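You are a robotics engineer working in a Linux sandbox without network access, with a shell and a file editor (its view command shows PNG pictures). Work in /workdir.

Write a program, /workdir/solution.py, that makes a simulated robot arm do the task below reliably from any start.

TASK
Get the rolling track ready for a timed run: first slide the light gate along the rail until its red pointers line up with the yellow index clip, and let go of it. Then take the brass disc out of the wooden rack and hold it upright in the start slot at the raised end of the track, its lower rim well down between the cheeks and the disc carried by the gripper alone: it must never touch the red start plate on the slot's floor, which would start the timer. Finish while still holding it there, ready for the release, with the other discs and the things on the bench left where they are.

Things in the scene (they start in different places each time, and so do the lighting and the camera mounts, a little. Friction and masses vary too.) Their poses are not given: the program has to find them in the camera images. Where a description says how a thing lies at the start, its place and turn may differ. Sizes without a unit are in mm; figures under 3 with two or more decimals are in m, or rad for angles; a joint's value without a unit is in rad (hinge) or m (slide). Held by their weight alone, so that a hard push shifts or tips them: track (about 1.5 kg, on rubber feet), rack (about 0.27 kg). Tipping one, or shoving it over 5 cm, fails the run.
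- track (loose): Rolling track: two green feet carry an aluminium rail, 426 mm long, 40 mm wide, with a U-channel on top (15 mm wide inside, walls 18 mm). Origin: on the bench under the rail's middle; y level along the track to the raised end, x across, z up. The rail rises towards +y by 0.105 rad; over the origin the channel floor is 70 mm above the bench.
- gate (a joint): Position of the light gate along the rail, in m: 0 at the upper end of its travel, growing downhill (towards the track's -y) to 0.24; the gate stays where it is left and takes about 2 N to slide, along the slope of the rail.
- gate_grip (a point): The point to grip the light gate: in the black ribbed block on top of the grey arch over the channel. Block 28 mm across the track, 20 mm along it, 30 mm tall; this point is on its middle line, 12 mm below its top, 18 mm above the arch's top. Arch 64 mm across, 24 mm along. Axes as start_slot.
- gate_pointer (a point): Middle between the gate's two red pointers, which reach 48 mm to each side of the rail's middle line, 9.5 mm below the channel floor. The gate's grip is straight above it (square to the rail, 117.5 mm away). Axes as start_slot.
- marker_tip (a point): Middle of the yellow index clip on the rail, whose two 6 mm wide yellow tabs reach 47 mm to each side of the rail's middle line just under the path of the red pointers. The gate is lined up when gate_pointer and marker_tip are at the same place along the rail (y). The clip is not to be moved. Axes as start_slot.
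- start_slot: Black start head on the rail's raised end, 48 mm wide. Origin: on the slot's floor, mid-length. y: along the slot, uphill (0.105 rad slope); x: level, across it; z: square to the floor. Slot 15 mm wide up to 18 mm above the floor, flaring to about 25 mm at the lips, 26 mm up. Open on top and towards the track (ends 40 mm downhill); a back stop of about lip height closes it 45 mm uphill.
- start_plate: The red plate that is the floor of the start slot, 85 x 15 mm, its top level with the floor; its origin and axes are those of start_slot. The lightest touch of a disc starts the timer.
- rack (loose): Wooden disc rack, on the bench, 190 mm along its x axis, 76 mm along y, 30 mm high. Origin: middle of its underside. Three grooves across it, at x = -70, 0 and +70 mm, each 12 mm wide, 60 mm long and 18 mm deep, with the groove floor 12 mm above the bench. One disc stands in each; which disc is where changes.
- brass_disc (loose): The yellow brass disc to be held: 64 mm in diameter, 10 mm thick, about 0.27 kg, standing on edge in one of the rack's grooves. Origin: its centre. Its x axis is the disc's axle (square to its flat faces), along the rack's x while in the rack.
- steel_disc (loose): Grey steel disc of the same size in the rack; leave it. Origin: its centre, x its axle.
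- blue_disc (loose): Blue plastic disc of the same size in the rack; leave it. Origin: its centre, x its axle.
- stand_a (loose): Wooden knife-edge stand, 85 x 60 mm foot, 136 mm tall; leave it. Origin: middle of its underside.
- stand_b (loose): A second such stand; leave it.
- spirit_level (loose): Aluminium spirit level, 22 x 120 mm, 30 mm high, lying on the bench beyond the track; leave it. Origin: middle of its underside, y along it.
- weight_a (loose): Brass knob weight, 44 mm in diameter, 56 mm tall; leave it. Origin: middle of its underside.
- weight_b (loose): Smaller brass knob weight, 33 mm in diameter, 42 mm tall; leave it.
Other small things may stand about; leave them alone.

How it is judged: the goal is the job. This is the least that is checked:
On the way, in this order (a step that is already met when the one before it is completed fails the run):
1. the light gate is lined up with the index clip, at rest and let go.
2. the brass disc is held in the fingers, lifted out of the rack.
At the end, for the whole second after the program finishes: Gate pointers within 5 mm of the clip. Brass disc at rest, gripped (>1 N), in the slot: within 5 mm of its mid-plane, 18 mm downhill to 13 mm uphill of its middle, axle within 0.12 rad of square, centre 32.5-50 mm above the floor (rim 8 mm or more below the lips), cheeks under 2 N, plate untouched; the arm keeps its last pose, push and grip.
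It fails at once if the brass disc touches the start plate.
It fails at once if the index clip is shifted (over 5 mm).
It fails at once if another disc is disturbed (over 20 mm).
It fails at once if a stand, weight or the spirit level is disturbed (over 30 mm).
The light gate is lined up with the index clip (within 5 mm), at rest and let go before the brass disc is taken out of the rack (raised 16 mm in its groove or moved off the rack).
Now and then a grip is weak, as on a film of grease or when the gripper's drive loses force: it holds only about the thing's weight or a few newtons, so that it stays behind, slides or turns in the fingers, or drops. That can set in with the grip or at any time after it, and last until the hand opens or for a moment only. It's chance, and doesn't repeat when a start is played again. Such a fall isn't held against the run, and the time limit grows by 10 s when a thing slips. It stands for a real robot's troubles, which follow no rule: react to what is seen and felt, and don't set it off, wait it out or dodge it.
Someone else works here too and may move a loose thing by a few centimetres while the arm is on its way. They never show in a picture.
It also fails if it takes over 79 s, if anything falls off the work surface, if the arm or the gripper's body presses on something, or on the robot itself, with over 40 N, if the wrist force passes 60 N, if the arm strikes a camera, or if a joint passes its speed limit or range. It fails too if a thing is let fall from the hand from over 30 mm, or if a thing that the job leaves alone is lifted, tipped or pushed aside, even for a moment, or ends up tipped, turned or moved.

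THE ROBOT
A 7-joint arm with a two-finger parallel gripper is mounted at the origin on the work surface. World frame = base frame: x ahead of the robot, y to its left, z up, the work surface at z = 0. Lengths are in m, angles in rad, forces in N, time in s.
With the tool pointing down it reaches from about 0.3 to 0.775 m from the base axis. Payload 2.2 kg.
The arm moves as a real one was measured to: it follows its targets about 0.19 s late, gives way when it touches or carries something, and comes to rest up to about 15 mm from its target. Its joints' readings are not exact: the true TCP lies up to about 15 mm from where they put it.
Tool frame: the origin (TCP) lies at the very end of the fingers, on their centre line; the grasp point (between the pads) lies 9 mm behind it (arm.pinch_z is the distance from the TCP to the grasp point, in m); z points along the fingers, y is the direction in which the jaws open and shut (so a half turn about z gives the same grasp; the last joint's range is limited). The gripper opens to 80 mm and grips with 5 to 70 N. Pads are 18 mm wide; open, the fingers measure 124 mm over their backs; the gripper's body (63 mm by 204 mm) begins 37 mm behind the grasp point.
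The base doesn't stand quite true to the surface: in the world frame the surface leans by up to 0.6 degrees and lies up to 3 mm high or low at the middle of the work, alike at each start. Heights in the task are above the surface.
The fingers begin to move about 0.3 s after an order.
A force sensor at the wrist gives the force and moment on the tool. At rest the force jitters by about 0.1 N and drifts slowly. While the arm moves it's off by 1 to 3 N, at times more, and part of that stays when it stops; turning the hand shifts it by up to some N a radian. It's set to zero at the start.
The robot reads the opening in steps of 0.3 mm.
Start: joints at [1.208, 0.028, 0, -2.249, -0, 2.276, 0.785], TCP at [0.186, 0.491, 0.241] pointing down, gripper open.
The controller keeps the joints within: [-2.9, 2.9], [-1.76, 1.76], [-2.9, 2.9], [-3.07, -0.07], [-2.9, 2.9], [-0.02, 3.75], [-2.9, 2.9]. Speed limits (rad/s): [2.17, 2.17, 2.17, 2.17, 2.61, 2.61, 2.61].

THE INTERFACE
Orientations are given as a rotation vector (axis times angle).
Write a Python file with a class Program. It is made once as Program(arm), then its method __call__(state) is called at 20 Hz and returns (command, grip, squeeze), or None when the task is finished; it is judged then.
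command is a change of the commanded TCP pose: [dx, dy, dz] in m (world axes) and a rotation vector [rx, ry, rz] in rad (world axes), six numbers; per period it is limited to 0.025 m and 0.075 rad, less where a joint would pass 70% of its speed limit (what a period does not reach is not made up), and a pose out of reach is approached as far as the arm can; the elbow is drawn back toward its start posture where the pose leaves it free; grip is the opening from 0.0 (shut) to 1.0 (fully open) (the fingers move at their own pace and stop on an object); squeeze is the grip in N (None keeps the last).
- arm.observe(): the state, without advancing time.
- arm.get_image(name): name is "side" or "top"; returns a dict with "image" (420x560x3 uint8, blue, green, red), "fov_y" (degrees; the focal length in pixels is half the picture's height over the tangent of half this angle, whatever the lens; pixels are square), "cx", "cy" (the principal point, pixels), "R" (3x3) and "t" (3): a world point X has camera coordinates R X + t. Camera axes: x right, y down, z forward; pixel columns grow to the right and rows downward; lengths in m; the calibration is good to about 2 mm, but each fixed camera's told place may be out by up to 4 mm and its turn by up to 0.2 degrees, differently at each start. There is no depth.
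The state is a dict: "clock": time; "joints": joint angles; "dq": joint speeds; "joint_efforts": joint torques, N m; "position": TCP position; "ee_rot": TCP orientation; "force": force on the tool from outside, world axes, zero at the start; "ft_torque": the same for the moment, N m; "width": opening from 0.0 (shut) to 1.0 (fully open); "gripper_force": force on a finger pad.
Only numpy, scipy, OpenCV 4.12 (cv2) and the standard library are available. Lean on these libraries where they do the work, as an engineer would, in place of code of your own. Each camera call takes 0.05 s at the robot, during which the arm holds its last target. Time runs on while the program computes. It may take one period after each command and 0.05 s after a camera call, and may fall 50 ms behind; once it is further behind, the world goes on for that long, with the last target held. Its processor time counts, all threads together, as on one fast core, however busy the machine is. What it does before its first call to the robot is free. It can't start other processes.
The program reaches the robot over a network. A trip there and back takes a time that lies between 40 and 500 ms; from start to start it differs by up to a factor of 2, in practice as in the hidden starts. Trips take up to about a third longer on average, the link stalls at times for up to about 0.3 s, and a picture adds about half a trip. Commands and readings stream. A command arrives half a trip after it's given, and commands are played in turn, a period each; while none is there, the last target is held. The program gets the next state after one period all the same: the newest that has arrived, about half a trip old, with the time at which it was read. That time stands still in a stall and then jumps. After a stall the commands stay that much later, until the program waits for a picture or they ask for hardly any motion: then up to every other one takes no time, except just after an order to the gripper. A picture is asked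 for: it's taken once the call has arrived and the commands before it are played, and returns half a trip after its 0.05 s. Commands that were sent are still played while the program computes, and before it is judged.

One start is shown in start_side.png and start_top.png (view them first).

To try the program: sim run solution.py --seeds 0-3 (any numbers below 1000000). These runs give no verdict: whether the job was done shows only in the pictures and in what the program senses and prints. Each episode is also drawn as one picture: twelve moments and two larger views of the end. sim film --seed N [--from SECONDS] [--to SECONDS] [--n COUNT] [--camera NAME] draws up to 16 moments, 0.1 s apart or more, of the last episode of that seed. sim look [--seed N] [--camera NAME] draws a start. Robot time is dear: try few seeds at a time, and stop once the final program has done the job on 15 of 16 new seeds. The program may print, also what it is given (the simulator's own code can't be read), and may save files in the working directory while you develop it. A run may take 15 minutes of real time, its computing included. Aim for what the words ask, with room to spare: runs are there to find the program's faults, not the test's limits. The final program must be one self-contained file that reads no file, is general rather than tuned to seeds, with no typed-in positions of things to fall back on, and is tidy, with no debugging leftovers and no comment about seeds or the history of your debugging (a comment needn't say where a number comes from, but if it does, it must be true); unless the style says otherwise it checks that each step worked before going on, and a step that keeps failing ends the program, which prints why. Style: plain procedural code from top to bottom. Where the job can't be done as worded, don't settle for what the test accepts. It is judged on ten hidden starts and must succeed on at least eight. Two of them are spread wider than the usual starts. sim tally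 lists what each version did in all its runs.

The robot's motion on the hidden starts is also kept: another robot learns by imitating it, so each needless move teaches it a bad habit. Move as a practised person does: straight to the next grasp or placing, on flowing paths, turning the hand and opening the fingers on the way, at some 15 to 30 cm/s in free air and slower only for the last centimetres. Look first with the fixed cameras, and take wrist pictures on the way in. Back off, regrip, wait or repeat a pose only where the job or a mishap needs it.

View /workdir/start_side.png

View /workdir/start_top.png

```bash
cd /workdir; ls -la; sim --help; sim run --help; sim look --help; sim film --help; python3 -c "import sys,numpy,scipy,cv2;print(sys.version,numpy.__version__,scipy.__version__)"; nproc
```

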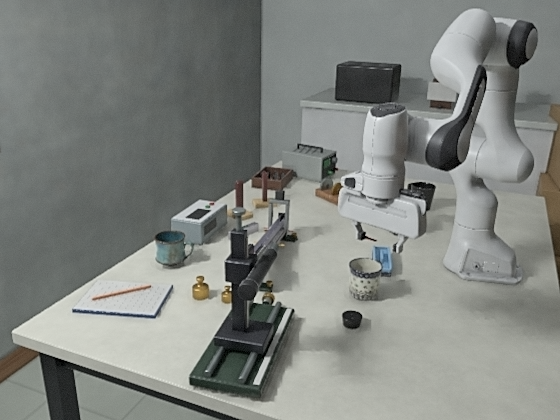

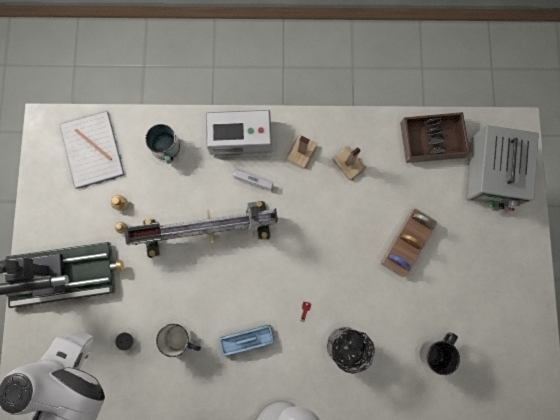

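```text
total 604
drwxr-xr-x  3 agent agent   4096 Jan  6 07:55 .
drwxr-xr-x 23 root  root    4096 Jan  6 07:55 ..
drwxr-xr-x  2 agent agent   4096 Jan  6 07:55 pics
-rw-r--r--  1 agent agent 317131 Jan  1  1970 start_side.png
-rw-r--r--  1 agent agent 284936 Jan  1  1970 start_top.png
usage: sim [-h] {run,look,film,tally} ...

positional arguments:
  {run,look,film,tally}

options:
  -h, --help            show this help message and exit
usage: sim run [-h] [--seeds SEEDS] [--film] program

positional arguments:
  program

options:
  -h, --help     show this help message and exit
  --seeds SEEDS
  --film
usage: sim look [-h] [--seed SEED] [--camera CAMERA]

options:
  -h, --help       show this help message and exit
  --seed SEED
  --camera CAMERA
usage: sim film [-h] [--seed SEED] [--from START] [--to STOP] [--n N]
                [--camera CAMERA]

options:
  -h, --help       show this help message and exit
  --seed SEED
  --from START
  --to STOP
  --n N
  --camera CAMERA
3.13.15 (main, Aug  5 2026, 12:25:43) [GCC 15.3.0] 2.3.5 1.16.1
4
```

```bash
cd /workdir; ls pics; sim look --seed 1; sim look --seed 2 --camera top; sim tally; ls -la pics; python3 -c "
import cv2
a=cv2.imread('start_top.png');print(a.shape)
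cv2.imwrite('/tmp/a.png',cv2.resize(a[170:290,100:300],None,fx=7,fy=7,interpolation=cv2.INTER_CUBIC))
a=cv2.imread('start_side.png')
cv2.imwrite('/tmp/b.png',cv2.resize(a[150:330,180:380],None,fx=6,fy=6,interpolation=cv2.INTER_CUBIC))"
```

View /tmp/a.png

View /tmp/b.png

```text
picture: /workdir/pics/look_1.png
picture: /workdir/pics/look_2.png
no runs yet
total 604
drwxr-xr-x 2 agent agent   4096 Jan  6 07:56 .
drwxr-xr-x 3 agent agent   4096 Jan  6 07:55 ..
-rw-r--r-- 1 agent agent 326172 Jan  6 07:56 look_1.png
-rw-r--r-- 1 agent agent 281988 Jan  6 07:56 look_2.png
(420, 560, 3)
```

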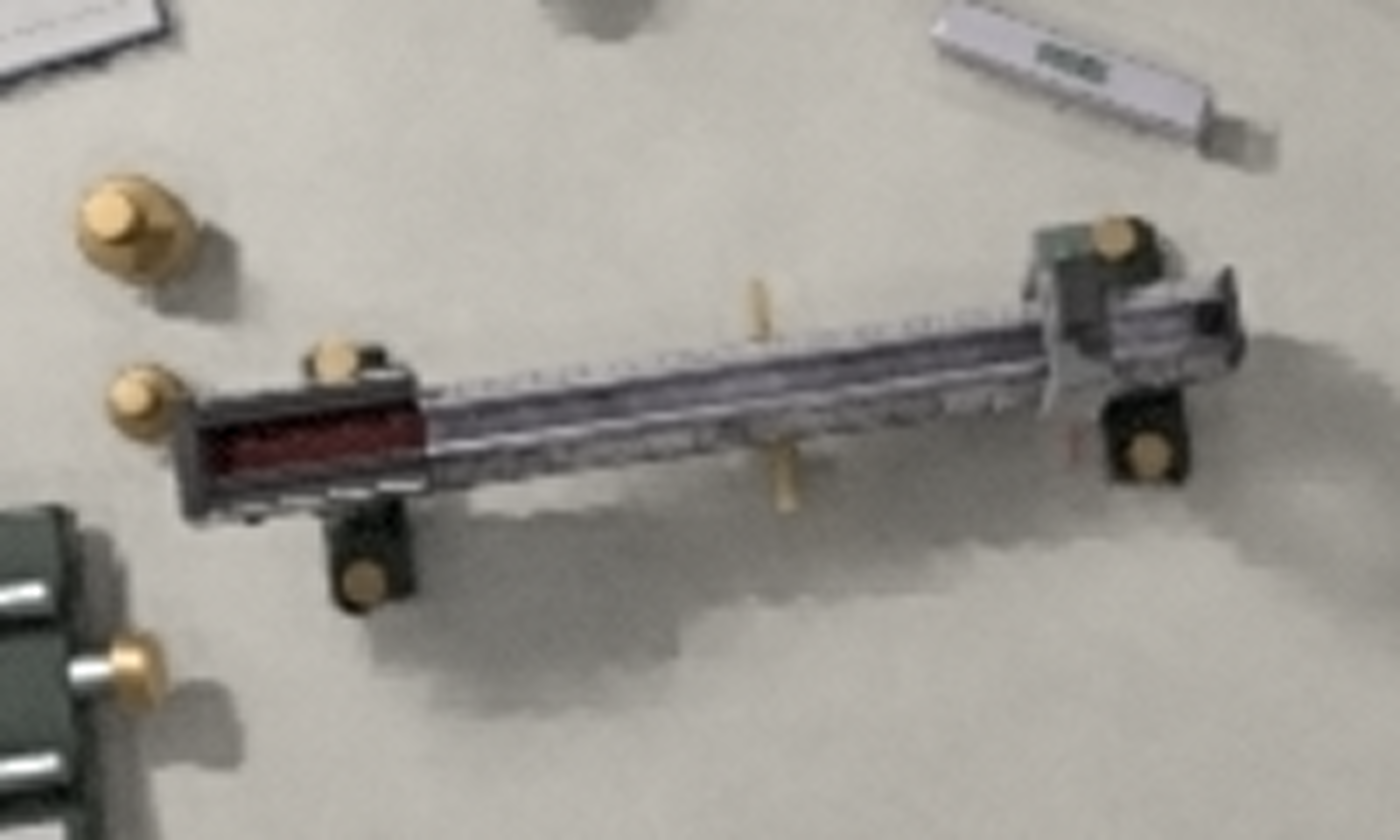

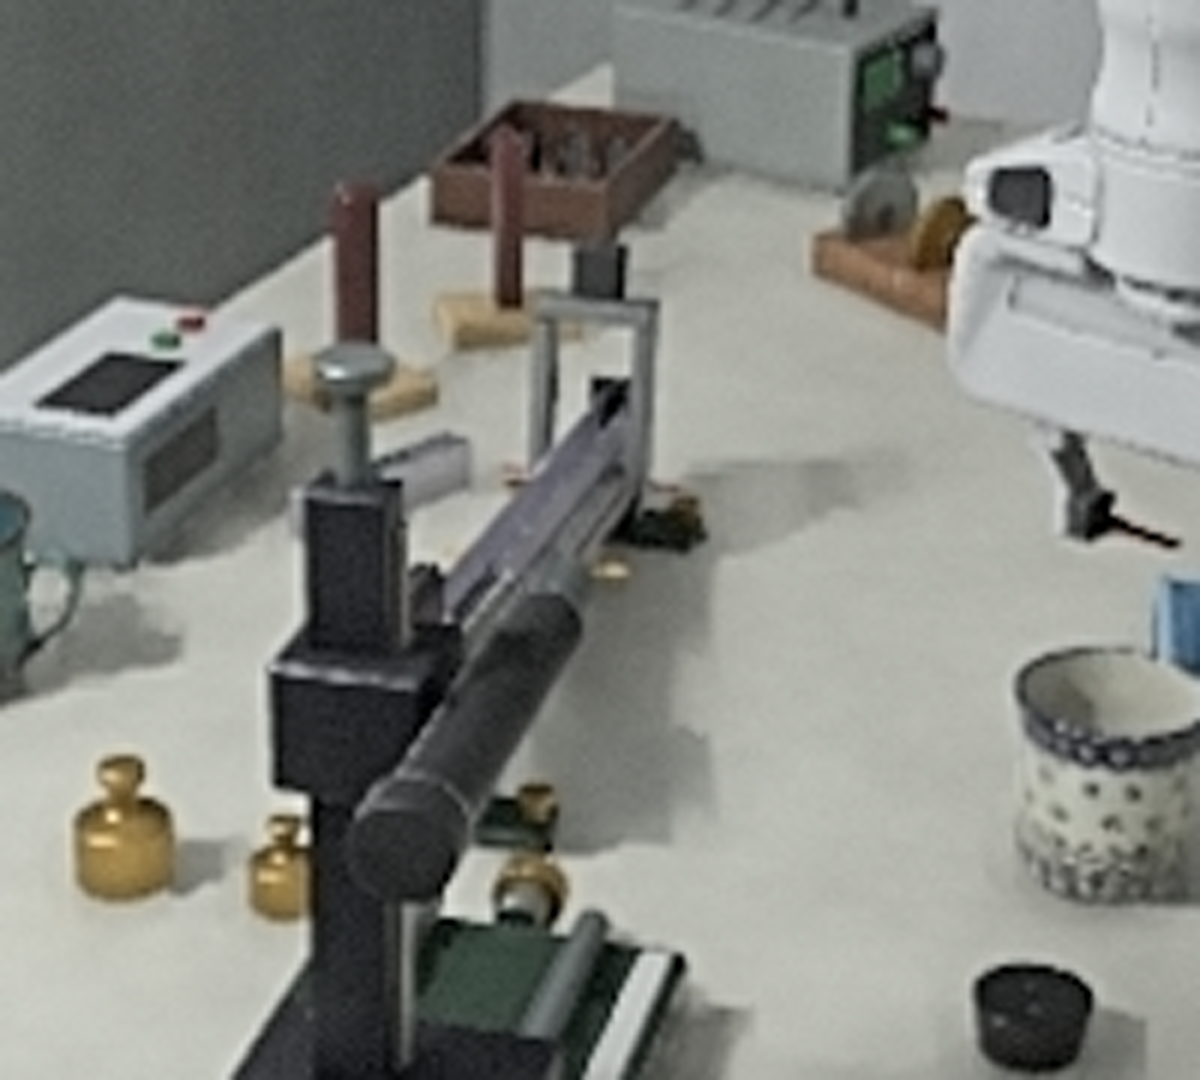

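```bash
cd /workdir; mkdir -p data dev; cat > dev/grab.py <<'E'
import numpy as np, pickle, time, os
class Program:
    def __init__(s, arm):
        s.arm=arm
    def __call__(s, st):
        out={'st':st}
        for n in ('top','side'):
            out[n]=s.arm.get_image(n); print(n, s.arm.observe()['clock'])
        out['top2']=s.arm.get_image('top')
        k=len([f for f in os.listdir('/workdir/data') if f.startswith('g')])
        pickle.dump(out,open('/workdir/data/g%02d.pkl'%k,'wb'))
        if k==0:
            print(st, s.arm.pinch_z, [a for a in dir(s.arm) if a[0]!='_'])
        for n in ('top','side'):
            c=out[n]; print(n,np.round(-c['R'].T@c['t'],3),np.round(c['R'][2],3),c['fov_y'],c['cx'],c['cy'],list(c))
        print(np.round(st['position'],4))
        return None
E
time sim run dev/grab.py --seeds 0-3; ls data pics
```

```text
seed 0: ran (1.93 s)
  peaks (forces smoothed over 0.04 s; joint_speed as a share of its limit): {'wrist_N': 0.03, 'joint_speed': 0.0}
  printed:
    top 0.1583
    side 0.375
    top [0.373 0.042 1.447] [ 0.151 -0.01  -0.988] 45.92856318160732 272.5769416406919 212.4659793015964 ['image', 'fov_y', 'cx', 'cy', 'R', 't']
    side [0.006 1.522 0.677] [ 0.338 -0.881 -0.332] 43.88198354019367 283.78936327853825 203.11329988415125 ['image', 'fov_y', 'cx', 'cy', 'R', 't']
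    [0.1871 0.4909 0.242 ]
seed 1: ran (1.97 s)
  peaks (forces smoothed over 0.04 s; joint_speed as a share of its limit): {'wrist_N': 0.03, 'joint_speed': 0.0}
  printed:
    top 0.1667
    side 0.3833
    {'clock': 0.0, 'joints': array([ 1.20790081e+00,  2.66510203e-02, -1.23447107e-03, -2.24812803e+00,
            1.03652479e-06,  2.27647527e+00,  7.85398375e-01]), 'dq': array([-0.00242811, -0.00020149,  0.00305814,  0.00198499,  0.00131669,
            0.00188938,  0.00145124]), 'joint_efforts': array([  0.18500759, -28.71458385,   0.29013966,  20.74977011,
             0.47564013,   2.21851235,  -0.05459118]), 'position': array([0.18710724, 0.49092617, 0.24197889]), 'ee_rot': array([-2.58617129e+00, -1.78197570e+00, -2.22198841e-03]), 'force': array([0., 0., 0.]), 'ft_torque': array([ 0.00282141, -0.00645526,  0.00190986]), 'gripper_force': 0.0, 'width': 0.9994285714285716} 0.0088 ['PlanningError', 'get_image', 'observe', 'pinch_z']
    top [0.358 0.052 1.47 ] [ 0.158 -0.007 -0.987] 45.92856318160732 272.5769416406919 212.4659793015964 ['image', 'fov_y', 'cx', 'cy', 'R', 't']
    side [0.006 1.537 0.691] [ 0.335 -0.88  -0.338] 43.88198354019367 283.78936327853825 203.11329988415125 ['image', 'fov_y', 'cx', 'cy', 'R', 't']
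    [0.1871 0.4909 0.242 ]
seed 2: ran (2.02 s)
  peaks (forces smoothed over 0.04 s; joint_speed as a share of its limit): {'wrist_N': 0.03, 'joint_speed': 0.0}
  printed:
    top 0.175
    side 0.4083
    top [0.368 0.07  1.473] [ 0.154 -0.029 -0.988] 45.92856318160732 272.5769416406919 212.4659793015964 ['image', 'fov_y', 'cx', 'cy', 'R', 't']
    side [0.002 1.54  0.712] [ 0.341 -0.875 -0.344] 43.88198354019367 283.78936327853825 203.11329988415125 ['image', 'fov_y', 'cx', 'cy', 'R', 't']
    [0.1871 0.4909 0.242 ]
seed 3: ran (1.88 s)
  peaks (forces smoothed over 0.04 s; joint_speed as a share of its limit): {'wrist_N': 0.03, 'joint_speed': 0.0}
  printed:
    top 0.1417
    side 0.3417
    top [0.381 0.053 1.474] [ 0.129  0.002 -0.992] 45.92856318160732 272.5769416406919 212.4659793015964 ['image', 'fov_y', 'cx', 'cy', 'R', 't']
    side [-0.014  1.544  0.676] [ 0.337 -0.887 -0.315] 43.88198354019367 283.78936327853825 203.11329988415125 ['image', 'fov_y', 'cx', 'cy', 'R', 't']
    [0.1871 0.4909 0.242 ]
4 run
data:
g00.pkl
g01.pkl
g02.pkl
g03.pkl

pics:
look_1.png
look_2.png

real	0m9.932s
user	0m0.024s
sys	0m0.016s
```

```bash
cd /workdir; rm data/*; cat > dev/grab.py <<'E'
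import numpy as np, pickle
class Program:
    def __init__(s, arm):
        s.arm=arm
    def __call__(s, st):
        out={'st':st}
        for n in ('top','side'):
            out[n]=s.arm.get_image(n)
        k='%06d'%(abs(out['top']['t'][0])*1e7%1e6)
        pickle.dump(out,open('/workdir/data/k%s.pkl'%k,'wb'))
        print('KEY',k)
        return None
E
cat > dev/ren.py <<'E'
import sys,re,os
s=None
for l in sys.stdin:
    m=re.match(r'seed (\d+)',l)
    if m: s=int(m[1])
    m=re.search(r'KEY (\d+)',l)
    if m: os.rename('data/k%s.pkl'%m[1],'data/g%02d.pkl'%s)
E
sim run dev/grab.py --seeds 0-15 | python3 dev/ren.py; ls data
python3 -c "
import cv2,pickle,numpy as np
D=[pickle.load(open('data/g%02d.pkl'%i,'rb')) for i in range(16)]
for n,sl in (('top',np.s_[90:420,:]),('side',np.s_[100:420,80:560])):
  im=[d[n]['image'][sl] for d in D]
  cv2.imwrite('/tmp/%s.png'%n,np.vstack([np.hstack(im[i*4:i*4+4]) for i in range(4)]))
"
```

View /tmp/top.png

View /tmp/side.png

```text
g00.pkl
g01.pkl
g02.pkl
g03.pkl
g04.pkl
g05.pkl
g06.pkl
g07.pkl
g08.pkl
g09.pkl
g10.pkl
g11.pkl
g12.pkl
g13.pkl
g14.pkl
g15.pkl
```

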